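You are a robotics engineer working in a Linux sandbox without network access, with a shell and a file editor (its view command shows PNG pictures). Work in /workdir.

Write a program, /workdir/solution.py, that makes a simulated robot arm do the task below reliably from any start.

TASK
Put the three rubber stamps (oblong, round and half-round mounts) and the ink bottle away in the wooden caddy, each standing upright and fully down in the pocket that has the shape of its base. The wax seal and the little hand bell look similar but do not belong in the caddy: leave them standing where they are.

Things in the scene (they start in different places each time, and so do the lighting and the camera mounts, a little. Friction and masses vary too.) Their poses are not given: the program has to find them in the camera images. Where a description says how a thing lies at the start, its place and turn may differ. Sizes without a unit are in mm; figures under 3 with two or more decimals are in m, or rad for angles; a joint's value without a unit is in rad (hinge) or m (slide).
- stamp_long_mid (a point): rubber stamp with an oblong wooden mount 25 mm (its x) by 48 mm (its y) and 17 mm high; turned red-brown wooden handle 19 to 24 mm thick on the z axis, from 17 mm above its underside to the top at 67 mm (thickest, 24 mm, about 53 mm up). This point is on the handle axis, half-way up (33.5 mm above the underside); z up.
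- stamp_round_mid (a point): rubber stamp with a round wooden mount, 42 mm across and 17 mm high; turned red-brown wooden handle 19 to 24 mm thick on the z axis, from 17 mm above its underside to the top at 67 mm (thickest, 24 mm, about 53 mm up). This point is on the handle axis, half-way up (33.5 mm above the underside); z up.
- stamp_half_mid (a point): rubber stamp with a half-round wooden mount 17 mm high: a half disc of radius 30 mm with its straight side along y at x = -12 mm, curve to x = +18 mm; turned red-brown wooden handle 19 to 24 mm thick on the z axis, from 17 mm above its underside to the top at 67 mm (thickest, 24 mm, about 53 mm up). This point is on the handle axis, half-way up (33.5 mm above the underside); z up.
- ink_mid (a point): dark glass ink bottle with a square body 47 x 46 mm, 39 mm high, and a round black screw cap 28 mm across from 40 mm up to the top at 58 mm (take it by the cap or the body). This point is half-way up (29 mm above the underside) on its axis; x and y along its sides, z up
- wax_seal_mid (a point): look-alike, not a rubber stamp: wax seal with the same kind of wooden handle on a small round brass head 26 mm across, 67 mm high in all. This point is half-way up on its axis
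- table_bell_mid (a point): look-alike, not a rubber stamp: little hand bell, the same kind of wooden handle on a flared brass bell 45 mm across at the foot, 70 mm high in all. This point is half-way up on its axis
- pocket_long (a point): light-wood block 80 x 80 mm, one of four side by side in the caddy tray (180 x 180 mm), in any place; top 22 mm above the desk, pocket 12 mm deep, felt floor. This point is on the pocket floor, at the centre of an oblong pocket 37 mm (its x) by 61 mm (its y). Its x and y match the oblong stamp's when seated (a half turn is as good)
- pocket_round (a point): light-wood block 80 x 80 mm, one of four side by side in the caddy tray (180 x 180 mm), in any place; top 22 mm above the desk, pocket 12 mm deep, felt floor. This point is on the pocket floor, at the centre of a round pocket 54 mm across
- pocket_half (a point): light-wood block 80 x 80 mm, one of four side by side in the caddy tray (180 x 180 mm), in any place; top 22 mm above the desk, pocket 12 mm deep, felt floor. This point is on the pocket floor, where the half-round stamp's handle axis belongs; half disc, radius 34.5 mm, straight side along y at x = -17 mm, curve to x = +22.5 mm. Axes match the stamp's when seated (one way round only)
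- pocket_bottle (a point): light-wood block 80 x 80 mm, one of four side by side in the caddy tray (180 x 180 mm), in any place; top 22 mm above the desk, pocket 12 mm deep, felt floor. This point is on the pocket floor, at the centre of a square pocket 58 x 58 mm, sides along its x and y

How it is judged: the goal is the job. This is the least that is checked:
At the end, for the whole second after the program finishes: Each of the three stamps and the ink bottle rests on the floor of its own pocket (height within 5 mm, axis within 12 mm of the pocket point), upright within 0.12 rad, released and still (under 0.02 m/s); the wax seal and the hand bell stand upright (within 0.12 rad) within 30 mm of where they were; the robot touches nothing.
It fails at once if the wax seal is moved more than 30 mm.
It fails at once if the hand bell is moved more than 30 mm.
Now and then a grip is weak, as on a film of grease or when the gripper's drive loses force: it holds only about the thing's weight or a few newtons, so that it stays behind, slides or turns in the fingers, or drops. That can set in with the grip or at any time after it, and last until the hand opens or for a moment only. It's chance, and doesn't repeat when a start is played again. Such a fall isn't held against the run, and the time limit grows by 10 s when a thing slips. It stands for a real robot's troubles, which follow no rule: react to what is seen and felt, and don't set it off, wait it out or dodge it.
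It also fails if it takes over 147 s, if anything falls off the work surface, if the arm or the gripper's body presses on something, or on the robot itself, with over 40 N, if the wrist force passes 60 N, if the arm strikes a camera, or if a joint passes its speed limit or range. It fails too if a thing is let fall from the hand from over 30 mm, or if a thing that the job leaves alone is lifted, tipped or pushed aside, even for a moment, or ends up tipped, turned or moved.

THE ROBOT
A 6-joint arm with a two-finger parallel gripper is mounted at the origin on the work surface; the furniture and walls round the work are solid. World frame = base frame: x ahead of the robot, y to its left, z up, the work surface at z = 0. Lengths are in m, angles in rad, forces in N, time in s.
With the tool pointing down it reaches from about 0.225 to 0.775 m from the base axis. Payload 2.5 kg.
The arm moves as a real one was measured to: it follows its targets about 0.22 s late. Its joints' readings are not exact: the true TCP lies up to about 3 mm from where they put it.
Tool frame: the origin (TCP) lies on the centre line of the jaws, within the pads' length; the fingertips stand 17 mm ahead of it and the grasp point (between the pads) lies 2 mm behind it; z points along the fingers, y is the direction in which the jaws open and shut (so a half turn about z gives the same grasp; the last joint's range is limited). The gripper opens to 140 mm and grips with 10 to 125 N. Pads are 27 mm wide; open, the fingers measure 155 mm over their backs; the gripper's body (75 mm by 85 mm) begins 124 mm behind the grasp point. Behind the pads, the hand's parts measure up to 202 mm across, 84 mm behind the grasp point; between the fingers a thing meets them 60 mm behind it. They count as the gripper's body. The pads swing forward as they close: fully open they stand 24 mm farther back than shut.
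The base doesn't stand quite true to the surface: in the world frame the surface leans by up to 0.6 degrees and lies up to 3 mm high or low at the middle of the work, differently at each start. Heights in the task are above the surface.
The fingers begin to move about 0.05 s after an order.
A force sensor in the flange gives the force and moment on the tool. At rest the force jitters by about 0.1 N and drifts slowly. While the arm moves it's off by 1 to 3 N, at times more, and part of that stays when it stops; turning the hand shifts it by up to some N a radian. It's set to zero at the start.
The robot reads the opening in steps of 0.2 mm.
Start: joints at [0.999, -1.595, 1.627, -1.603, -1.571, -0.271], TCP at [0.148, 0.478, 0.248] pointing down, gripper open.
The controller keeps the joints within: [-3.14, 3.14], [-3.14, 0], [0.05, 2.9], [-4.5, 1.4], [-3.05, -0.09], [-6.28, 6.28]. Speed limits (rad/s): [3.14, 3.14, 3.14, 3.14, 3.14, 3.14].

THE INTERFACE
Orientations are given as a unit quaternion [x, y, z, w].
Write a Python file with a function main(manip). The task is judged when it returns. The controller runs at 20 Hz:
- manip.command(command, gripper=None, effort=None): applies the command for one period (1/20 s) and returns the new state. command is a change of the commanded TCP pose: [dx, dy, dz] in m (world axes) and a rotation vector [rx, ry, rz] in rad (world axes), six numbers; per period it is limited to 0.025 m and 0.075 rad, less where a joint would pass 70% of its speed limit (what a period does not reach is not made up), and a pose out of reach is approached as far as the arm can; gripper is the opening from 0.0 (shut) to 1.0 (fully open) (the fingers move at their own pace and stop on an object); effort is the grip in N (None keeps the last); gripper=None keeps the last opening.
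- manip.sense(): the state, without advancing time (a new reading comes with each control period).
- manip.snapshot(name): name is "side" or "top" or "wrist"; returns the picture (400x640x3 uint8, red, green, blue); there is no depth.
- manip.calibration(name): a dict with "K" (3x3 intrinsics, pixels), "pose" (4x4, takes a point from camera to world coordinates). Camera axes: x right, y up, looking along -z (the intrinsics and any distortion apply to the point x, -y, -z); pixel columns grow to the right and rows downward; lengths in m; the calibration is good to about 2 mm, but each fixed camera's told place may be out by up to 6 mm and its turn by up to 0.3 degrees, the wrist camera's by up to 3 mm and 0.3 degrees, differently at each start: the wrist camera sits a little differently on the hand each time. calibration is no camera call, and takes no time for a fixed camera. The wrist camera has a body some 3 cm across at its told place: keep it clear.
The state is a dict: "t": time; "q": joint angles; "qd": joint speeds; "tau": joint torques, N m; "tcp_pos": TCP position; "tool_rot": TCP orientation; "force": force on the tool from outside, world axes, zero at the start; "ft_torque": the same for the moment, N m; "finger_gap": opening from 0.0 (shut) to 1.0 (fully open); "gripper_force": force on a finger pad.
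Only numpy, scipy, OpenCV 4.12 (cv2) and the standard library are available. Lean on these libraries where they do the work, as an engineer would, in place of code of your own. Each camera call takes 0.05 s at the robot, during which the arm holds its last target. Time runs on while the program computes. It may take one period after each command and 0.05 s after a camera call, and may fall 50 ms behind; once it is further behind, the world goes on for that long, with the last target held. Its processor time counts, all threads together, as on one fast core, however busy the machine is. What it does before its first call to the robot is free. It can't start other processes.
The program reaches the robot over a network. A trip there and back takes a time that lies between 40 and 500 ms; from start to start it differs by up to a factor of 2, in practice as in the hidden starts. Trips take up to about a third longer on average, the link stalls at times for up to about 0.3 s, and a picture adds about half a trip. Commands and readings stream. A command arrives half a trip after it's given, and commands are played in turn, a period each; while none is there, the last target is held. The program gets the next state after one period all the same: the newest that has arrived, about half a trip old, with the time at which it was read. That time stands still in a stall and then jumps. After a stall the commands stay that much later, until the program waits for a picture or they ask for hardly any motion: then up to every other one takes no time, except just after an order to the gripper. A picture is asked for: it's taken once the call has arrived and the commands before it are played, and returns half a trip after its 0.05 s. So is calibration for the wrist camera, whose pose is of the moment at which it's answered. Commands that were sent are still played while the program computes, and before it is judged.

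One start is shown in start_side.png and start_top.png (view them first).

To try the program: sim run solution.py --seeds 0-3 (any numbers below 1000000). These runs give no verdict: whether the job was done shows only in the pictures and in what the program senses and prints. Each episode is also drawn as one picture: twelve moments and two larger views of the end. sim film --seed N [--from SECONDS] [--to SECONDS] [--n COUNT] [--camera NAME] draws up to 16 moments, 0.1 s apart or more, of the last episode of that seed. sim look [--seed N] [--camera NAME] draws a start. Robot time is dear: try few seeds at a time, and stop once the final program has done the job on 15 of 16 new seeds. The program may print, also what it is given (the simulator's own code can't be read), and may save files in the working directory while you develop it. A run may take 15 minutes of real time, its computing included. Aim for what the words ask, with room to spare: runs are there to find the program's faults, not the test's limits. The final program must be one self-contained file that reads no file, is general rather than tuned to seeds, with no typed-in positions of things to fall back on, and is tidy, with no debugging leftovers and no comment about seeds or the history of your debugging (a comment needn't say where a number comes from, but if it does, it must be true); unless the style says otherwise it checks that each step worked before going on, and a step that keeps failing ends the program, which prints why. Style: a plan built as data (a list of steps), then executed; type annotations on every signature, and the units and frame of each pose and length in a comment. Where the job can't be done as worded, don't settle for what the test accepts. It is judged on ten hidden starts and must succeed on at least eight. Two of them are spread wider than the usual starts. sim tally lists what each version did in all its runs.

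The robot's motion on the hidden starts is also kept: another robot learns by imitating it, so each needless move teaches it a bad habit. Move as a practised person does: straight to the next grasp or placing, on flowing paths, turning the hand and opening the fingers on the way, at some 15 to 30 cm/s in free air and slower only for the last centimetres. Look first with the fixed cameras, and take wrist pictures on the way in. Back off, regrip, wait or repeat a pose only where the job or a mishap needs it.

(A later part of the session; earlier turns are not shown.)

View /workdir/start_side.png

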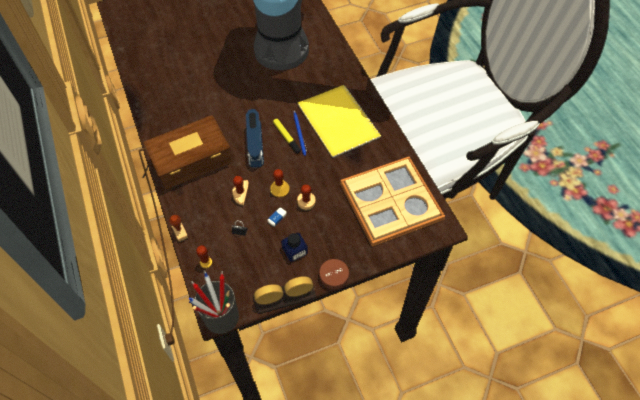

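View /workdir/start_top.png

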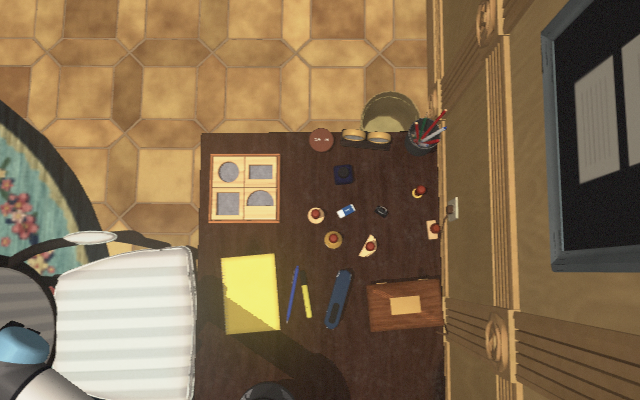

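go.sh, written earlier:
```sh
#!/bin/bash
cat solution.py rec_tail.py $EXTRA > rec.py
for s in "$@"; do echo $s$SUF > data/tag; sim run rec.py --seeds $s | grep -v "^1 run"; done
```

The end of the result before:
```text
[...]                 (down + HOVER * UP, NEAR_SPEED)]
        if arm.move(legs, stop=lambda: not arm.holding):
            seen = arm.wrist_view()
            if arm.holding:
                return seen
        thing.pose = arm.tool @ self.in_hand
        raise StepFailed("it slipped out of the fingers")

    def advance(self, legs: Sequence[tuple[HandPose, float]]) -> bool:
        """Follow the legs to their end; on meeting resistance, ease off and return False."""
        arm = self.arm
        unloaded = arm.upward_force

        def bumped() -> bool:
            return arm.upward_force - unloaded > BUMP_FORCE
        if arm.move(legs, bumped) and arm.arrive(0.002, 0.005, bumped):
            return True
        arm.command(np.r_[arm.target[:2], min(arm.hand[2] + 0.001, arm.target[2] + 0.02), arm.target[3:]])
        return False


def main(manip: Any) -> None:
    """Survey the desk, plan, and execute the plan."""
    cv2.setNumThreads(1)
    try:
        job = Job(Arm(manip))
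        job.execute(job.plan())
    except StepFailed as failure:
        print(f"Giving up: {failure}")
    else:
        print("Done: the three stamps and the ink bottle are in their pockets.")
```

```bash
cd /workdir && sed -n 315,340p solution.py; echo ......; sed -n 950,1006p solution.py; cat ed.py go.sh rec_tail.py; sim tally
```

```text
                point = self.point_at(centre, height)
                scale = self.scale(point)
                new = all(np.hypot(*(centre - other)) > 0.02 * scale for other in found)
                if new and areas[0] < area / scale ** 2 < areas[1] and reachable(point):
                    found.append(centre)
        return found


def reachable(point: Array) -> bool:
    """Whether a world point (m) is ahead of the robot and about within its reach."""
    return bool(point[0] > 0 and 0.2 < np.hypot(*point[:2]) < 0.8)


def sample(image: Array, pixels: Array, border: float = 0.0) -> Array:
    """Values of an image at an N x M x 2 array of pixels."""
    return cv2.remap(image, pixels.astype(np.float32), None, cv2.INTER_LINEAR, borderValue=border)


@dataclass
class Edge:
    """Points along the visible outline of one part."""
    colour: str
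    points: Array  # m, world frame
    pixels: Array
    normals: Array  # unit, outward, in the picture

......
            raise StepFailed("the fingers bumped into something")
        arm.set_jaws(0.0)
        view, tool = arm.wrist_view()
        if abs(arm.gap - self.grip_of(thing)[1]) > 0.008:
            raise StepFailed(f"the jaws shut to {1000 * arm.gap:.0f} mm")
        guess = search(view, thing.kind.shape, [thing.pose], 0.008).pose
        lean = 0.02 if self.standing(thing) else 0.1
        match = refine(view, thing.kind.shape, guess, (0.005, 0.005, 0.003, lean, lean, 0.1))
        if match.score < 0.3:
            raise StepFailed("it does not show between the fingers")
        thing.pose = match.pose
        self.in_hand = np.linalg.inv(tool) @ match.pose

    def carry(self, thing: Thing) -> None:
        """Take the thing to just above its pocket, and look at both."""
        self.goal = self.nearest_seat(thing)
        view, tool = self.transport(thing)
        if not self.check_hold(thing, view, tool):
            raise StepFailed("it cannot be made out between the fingers")
        for other in self.things:
            view.blind |= view.silhouette(other.kind.shape, other.pose, 2)
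        guess = search(view, self.caddy.shape, [self.caddy.pose], 0.02).pose
        match = refine(view, self.caddy.shape, guess, (0.01, 0.01, 0.005, 0.005, 0.005, 0.05))
        if match.score < 0.4:
            raise StepFailed("the caddy cannot be made out")
        self.caddy.pose = match.pose
        self.goal = self.nearest_seat(thing)

    def carry_aside(self, thing: Thing) -> None:
        """Take the thing to just above a free spot of desk, bringing it upright on the way."""
        self.goal = self.choose_spot(thing)
        self.check_hold(thing, *self.transport(thing))
        self.goal = frame(self.goal[:3, 3], yaw_of(thing.pose))

    def lower(self, thing: Thing) -> None:
        """Let the thing down on to its goal."""
        arm = self.arm
        down = self.hand_for(self.goal)
        # The arm is stiff and late, so it stops a hair short instead of pressing on the floor.
        arrived = self.advance([(down + 0.018 * UP, 0.5 * NEAR_SPEED), (down + 0.002 * UP, TOUCH_SPEED)])
        thing.pose = arm.tool @ self.in_hand
        if not arm.holding:
            raise StepFailed("it slipped out of the fingers")
        short = arm.hand[2] - down[2]
        if not arrived and short > 0.007 and self.caddy.covers(self.goal[:3, 3]):
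            raise StepFailed(f"it is stuck {1000 * short:.0f} mm above the pocket floor")

    def release(self, thing: Thing) -> None:
        """Let go, and see that the thing stays where it was put."""
        self.in_hand = None
        self.arm.set_jaws(self.arm.gap + JAW_PLAY)
        view, _ = self.arm.wrist_view()
        self.arm.target = self.arm.hand  # at rest and free: forget any motion that was cut short
        match = refine_loose(view, thing.kind, search(view, thing.kind.shape, [self.goal], 0.012).pose)
        thing.pose = match.pose
        if match.score < 0.25 or not (self.seated(thing) or self.standing(thing)):
            raise StepFailed("it does not sit as it should")
s=open('solution.py').read()
def rep(a,b):
    global s
    assert s.count(a)>=1,a
    s=s.replace(a,b)
def between(a,b,new):
    global s
    i=s.index(a);j=s.index(b,i);s=s[:i]+new+s[j:]
def save(): open('solution.py','w').write(s)
#!/bin/bash
cat solution.py rec_tail.py $EXTRA > rec.py
for s in "$@"; do echo $s$SUF > data/tag; sim run rec.py --seeds $s | grep -v "^1 run"; done

# ---- development recorder
import pickle as _pk, glob as _gl
_main=main; LOG=dict(cmd=[],pics=[],fits=[],ev=[])
class _M:
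    def __init__(s,m): s.m=m
    def command(s,c,g=None,e=None):
        st=s.m.command(c,g,e); LOG['cmd'].append((np.array(c),g,st)); return st
    def sense(s): return s.m.sense()
    def calibration(s,n): return s.m.calibration(n)
    def snapshot(s,n):
        a=s.m.sense(); im=s.m.snapshot(n); LOG['pics'].append(dict(name=n,im=im,before=a,after=s.m.sense(),step=CUR[0])); return im
CUR=['survey']
_vi=View.__init__
def _init(self,im,K,cam):
    _vi(self,im,K,cam); self.idx=len(LOG['pics'])-1; LOG['pics'][-1].update(K=K,cam=cam)
View.__init__=_init
_rf=refine
def refine(view,shape,pose,spread,axes=None):
    m=_rf(view,shape,pose,spread,axes)
    if CUR[0]!='survey':
        LOG['fits'].append(dict(pic=view.idx,shape=[(p.colour,p.points,p.sunk) for p in shape],guess=pose,pose=m.pose,score=m.score,step=CUR[0],blind=np.packbits(view.blind)))
    return m
def _wrap(name):
    f=getattr(Job,name)
    def g(self,*a):
        CUR[0]=name+' '+(a[0].kind.name if a else ''); t0=self.arm.state['t']; LOG['job']=self
        try: return f(self,*a)
        finally: LOG['ev'].append(dict(step=CUR[0],t0=t0,t1=self.arm.state['t'],pose=a[0].pose if a else None,in_hand=self.in_hand,goal=self.goal,hand=self.arm.hand,target=self.arm.target,st=self.arm.state,seat=self.caddy.seat(a[0].kind) if a else None))
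    setattr(Job,name,g)
for _a in Action: _wrap(_a.value)
def main(manip):
    try: _main(_M(manip))
    finally:
        LOG.pop('job',None); _pk.dump(LOG,open(f"data/run_{open('data/tag').read().strip()}.pkl","wb"))
version 1, probe.py: 1 runs, on seeds 0; peak wrist force 0 N, highest fall 0 mm, largest shift of a thing to be left alone 0 mm
version 2, probe.py: 19 runs, on seeds 1-19; peak wrist force 0 N, highest fall 0 mm, largest shift of a thing to be left alone 0 mm
version 3, probe2.py: 1 runs, on seeds 0; peak wrist force 3 N, highest fall 2 mm, largest shift of a thing to be left alone 0 mm
version 4, rec.py: 1 runs, on seeds 0; peak wrist force 42 N, highest fall 0 mm, largest shift of a thing to be left alone 0 mm
version 5, rec.py: 3 runs, on seeds 0-2; peak wrist force 33 N, highest fall 0 mm, largest shift of a thing to be left alone 0 mm
version 6, rec.py: 3 runs, on seeds 1-3; peak wrist force 26 N, highest fall 0 mm, largest shift of a thing to be left alone 0 mm
version 7, rec.py: 1 runs, on seeds 4; peak wrist force 33 N, highest fall 2 mm, largest shift of a thing to be left alone 0 mm
version 8, rec.py: 1 runs, on seeds 3; peak wrist force 61 N, highest fall 2 mm, largest shift of a thing to be left alone 0 mm
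version 9, rec.py: 1 runs, on seeds 3; peak wrist force 5 N, highest fall 0 mm, largest shift of a thing to be left alone 0 mm
The program as it stands hasn't run.
```

View /workdir/start_top.png

View /workdir/start_side.png

```bash
cd /workdir && cat t1.py; python3 t1.py; cat show.py; ls data pics | head -120
```

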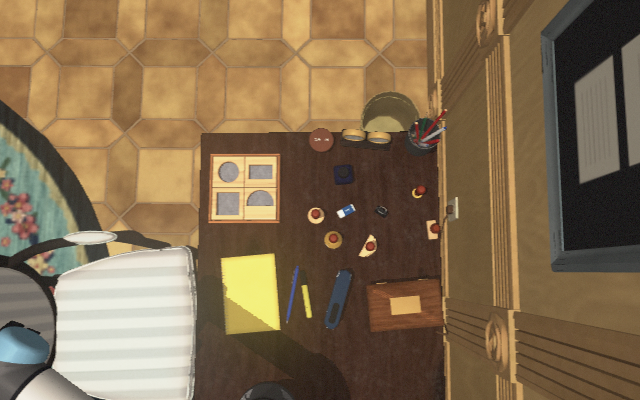

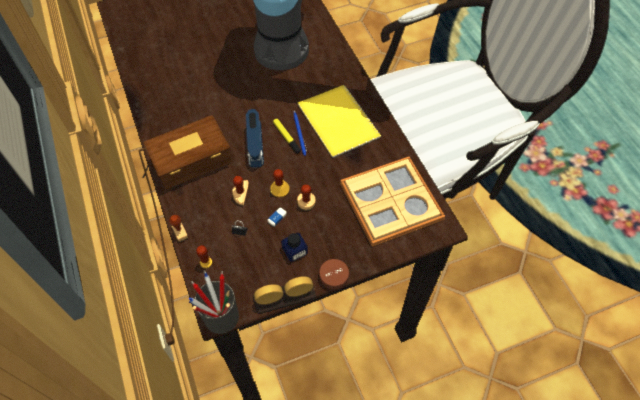

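```text
from dev import *
import solution as S
oa=S.assign
def a(names,sc,least):
    c=oa(names,sc,least); best=sc[range(len(c)),c]; m=9
    for i in range(len(c)):
        s=sc.copy(); s[i,c[i]]=-9
        r,cc=S.linear_sum_assignment(s,maximize=True); d=best.sum()-s[r,cc].sum()
        if d<m: m=d;who=np.flatnonzero(cc!=c)
    print('  ',sc.shape,best.round(2),'margin',round(m,2),who,end=''); return c
S.assign=a
for k in range(20):
    d=pickle.load(open(f"data/p_{k}.pkl","rb")); t=time.process_time()
    v=S.View(d['top'],d['top_cal']['K'],d['top_cal']['pose'])
    c=S.find_caddy(v);T=S.find_things(v);print(' ',k,round(time.process_time()-t,2))
   (4, 9) [0.97 1.   1.   1.  ] margin 0.53 [0 2]   (5, 8) [0.98 1.07 1.05 0.94 1.06] margin 0.32 [0 2]   (1, 3) [0.99] margin 0.71 [0]  0 0.54
   (4, 9) [0.96 1.   0.99 0.96] margin 0.53 [0 2]   (5, 9) [1.05 1.04 1.04 0.95 0.98] margin 0.39 [1 4]   (1, 6) [0.94] margin 0.52 [0]  1 0.61
   (4, 13) [0.98 1.   0.99 0.95] margin 0.5 [0 2]   (5, 10) [1.07 1.1  1.09 0.95 1.01] margin 0.36 [0 2]   (1, 4) [0.94] margin 0.65 [0]  2 0.67
   (4, 10) [0.96 0.99 0.97 0.93] margin 0.57 [0 2]   (5, 9) [1.07 1.11 1.1  0.91 1.03] margin 0.44 [1]   (1, 4) [0.99] margin 0.69 [0]  3 0.61
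   (4, 12) [0.93 0.99 0.97 0.94] margin 0.55 [0 2]   (5, 12) [1.1  1.14 1.08 1.02 1.09] margin 0.27 [0 2]   (1, 4) [0.95] margin 0.63 [0]  4 0.76
   (4, 10) [0.76 0.89 0.75 0.77] margin 0.43 [0 2]   (5, 9) [1.12 1.15 1.15 1.04 1.02] margin 0.41 [0 2]   (1, 7) [0.98] margin 0.57 [0]  5 0.62
   (4, 10) [0.87 0.99 0.92 0.81] margin 0.58 [0 2]   (5, 18) [1.13 1.12 1.1  0.75 0.87] margin 0.34 [3]   (1, 6) [0.85] margin 0.5 [0]  6 0.95
   (4, 9) [0.85 1.   0.9  0.85] margin 0.37 [0 2]   (5, 13) [1.03 1.09 1.1  0.99 1.08] margin 0.35 [0 2]   (1, 8) [0.95] margin 0.53 [0]  7 0.79
   (4, 8) [0.69 0.9  0.85 0.79] margin 0.42 [0 2]   (5, 10) [1.09 1.11 1.09 1.04 1.09] margin 0.36 [0 2]   (1, 5) [0.97] margin 0.56 [0]  8 0.62
   (4, 7) [0.83 0.98 0.85 0.83] margin 0.44 [0 2]   (5, 8) [1.09 1.1  1.11 0.95 1.04] margin 0.47 [1 4]   (1, 5) [1.] margin 0.6 [0]  9 0.5
   (4, 10) [0.95 1.   0.96 0.96] margin 0.5 [0 2]   (5, 8) [1.1  1.09 1.1  1.   1.01] margin 0.45 [0 2]   (1, 6) [0.85] margin 0.52 [0]  10 0.54
   (4, 12) [0.96 1.   0.99 0.97] margin 0.5 [0 2]   (5, 12) [1.09 1.08 1.07 1.   1.06] margin 0.32 [0 2]   (1, 5) [0.94] margin 0.51 [0]  11 0.75
   (4, 10) [0.93 1.   0.93 0.88] margin 0.43 [0 2]   (5, 12) [1.11 1.12 1.09 0.93 1.03] margin 0.4 [0 2]   (1, 5) [0.97] margin 0.62 [0]  12 0.72
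   (4, 10) [0.89 1.   0.94 0.9 ] margin 0.39 [0 2]   (5, 8) [1.05 1.14 1.09 0.85 0.93] margin 0.46 [0 2]   (1, 3) [0.88] margin 0.61 [0]  13 0.53
   (4, 7) [0.95 1.   0.97 0.95] margin 0.43 [0 2]   (5, 8) [1.02 1.06 1.07 1.07 1.08] margin 0.39 [0]   (1, 3) [0.96] margin 0.68 [0]  14 0.51
   (4, 10) [0.92 0.99 0.94 0.93] margin 0.56 [0 2]   (5, 11) [1.05 1.12 1.1  0.91 0.71] margin 0.4 [1 4]   (1, 7) [0.95] margin 0.68 [0]  15 0.71
   (4, 11) [0.96 1.   0.93 0.95] margin 0.42 [0 2]   (5, 15) [1.1  1.09 1.08 1.01 1.07] margin 0.38 [0 2]   (1, 5) [0.94] margin 0.54 [0]  16 0.89
   (4, 9) [0.95 1.   0.98 0.92] margin 0.54 [0 2]   (5, 7) [1.05 1.12 1.06 0.91 0.99] margin 0.51 [0]   (1, 2) [0.8] margin 0.51 [0]  17 0.48
   (4, 12) [0.99 1.   0.99 0.96] margin 0.47 [0 2]   (5, 10) [1.06 1.07 1.06 1.03 1.05] margin 0.41 [0]   (1, 3) [0.93] margin 0.61 [0]  18 0.63
   (4, 8) [0.98 1.   0.99 0.98] margin 0.51 [0 2]   (5, 9) [1.09 1.14 1.1  0.97 0.95] margin 0.38 [0 2]   (1, 3) [0.89] margin 0.58 [0]  19 0.55
import sys
from dev import *
import solution as S
np.set_printoptions(precision=1)
def load(tag): return pickle.load(open(f"data/run_{tag}.pkl","rb"))
def view(L,f):
    p=L['pics'][f['pic']];v=S.View(p['im'],p['K'],p['cam']);v.blind=np.unpackbits(f['blind']).reshape(400,640);return p,v
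if __name__=="__main__":
  for tag in sys.argv[1:]:
    L=load(tag);I=[];print('==',tag)
    for e in L['ev']:
        s=f"{e['t0']:5.1f}-{e['t1']:5.1f} {e['step'][:16]:16s} {e['hand'][:3]*1000} {np.degrees(e['hand'][3:])} gap {e['st']['finger_gap']*140:.1f} F {e['st']['gripper_force']:.0f} fz {e['st']['force'][2]:.1f}"
        if e['pose'] is not None: s+=f" | obj {e['pose'][:3,3]*1000} yaw {np.degrees(S.yaw_of(e['pose'])):.0f} tilt {np.degrees(S.tilt_of(e['pose'])):.1f}"
        if e['step'][:5] in('grasp','carry') and e['in_hand'] is not None: s+=f" inhand {e['in_hand'][:3,3]*1000} {np.degrees(S.yaw_of(e['in_hand'])):.1f}"
        if e['step'][:5] in('lower','relea'): s+=f" off {(e['pose']-e['goal'])[:3,3]*1000}"
        s+=' sc '+' '.join(f"{f['score']:.2f}" for f in L['fits'] if f['step']==e['step'] and e['t0']<=L['pics'][f['pic']]['before']['t']<=e['t1'])[:60]
        print(s)
    last={}
    for f in L['fits']:
        k=(f['pic'],f['shape'][0][0]=='tray')
        if k not in last or f['score']>last[k]['score']: last[k]=f
    for f in last.values():
        p,v=view(L,f);sh=[S.Part(*x) for x in f['shape']]
        if sh[0].colour=='tray': c=draw(S,p['im'],v,[(sh,f['pose'])],(320,200),(400,400),1)
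        else: c=cv2.resize(draw(S,p['im'],v,[(sh,f['pose'])],v.project(S.moved(f['pose'],(0,0,.03))),(134,134),3),(400,400))
        cv2.putText(c,f['step']+f" {f['score']:.2f}",(5,15),0,.5,(255,255,255));I.append(c)
    if I: grid(I,5,f'pics/fit_{tag}.png')
data:
modes
p_0.pkl
p_1.pkl
p_10.pkl
p_11.pkl
p_12.pkl
p_13.pkl
p_14.pkl
p_15.pkl
p_16.pkl
p_17.pkl
p_18.pkl
p_19.pkl
p_2.pkl
p_3.pkl
p_4.pkl
p_5.pkl
p_6.pkl
p_7.pkl
p_8.pkl
p_9.pkl
run_0.pkl
run_1.pkl
run_2.pkl
run_3.pkl
run_3m.pkl
run_4m.pkl
tag
w0.pkl

pics:
film_21_0.png
film_22_0.png
film_23_0.png
film_24_1.png
film_25_2.png
film_26_1.png
film_27_2.png
film_28_3.png
film_29_4.png
film_30_3.png
film_31_3.png
fit_0.png
fit_1.png
fit_2.png
fit_3.png
fit_3m.png
fit_4m.png
look_1.png
look_2.png
look_3.png
look_4.png
look_5.png
ma.png
mb.png
part_0_4.png
w.png
z.png
```

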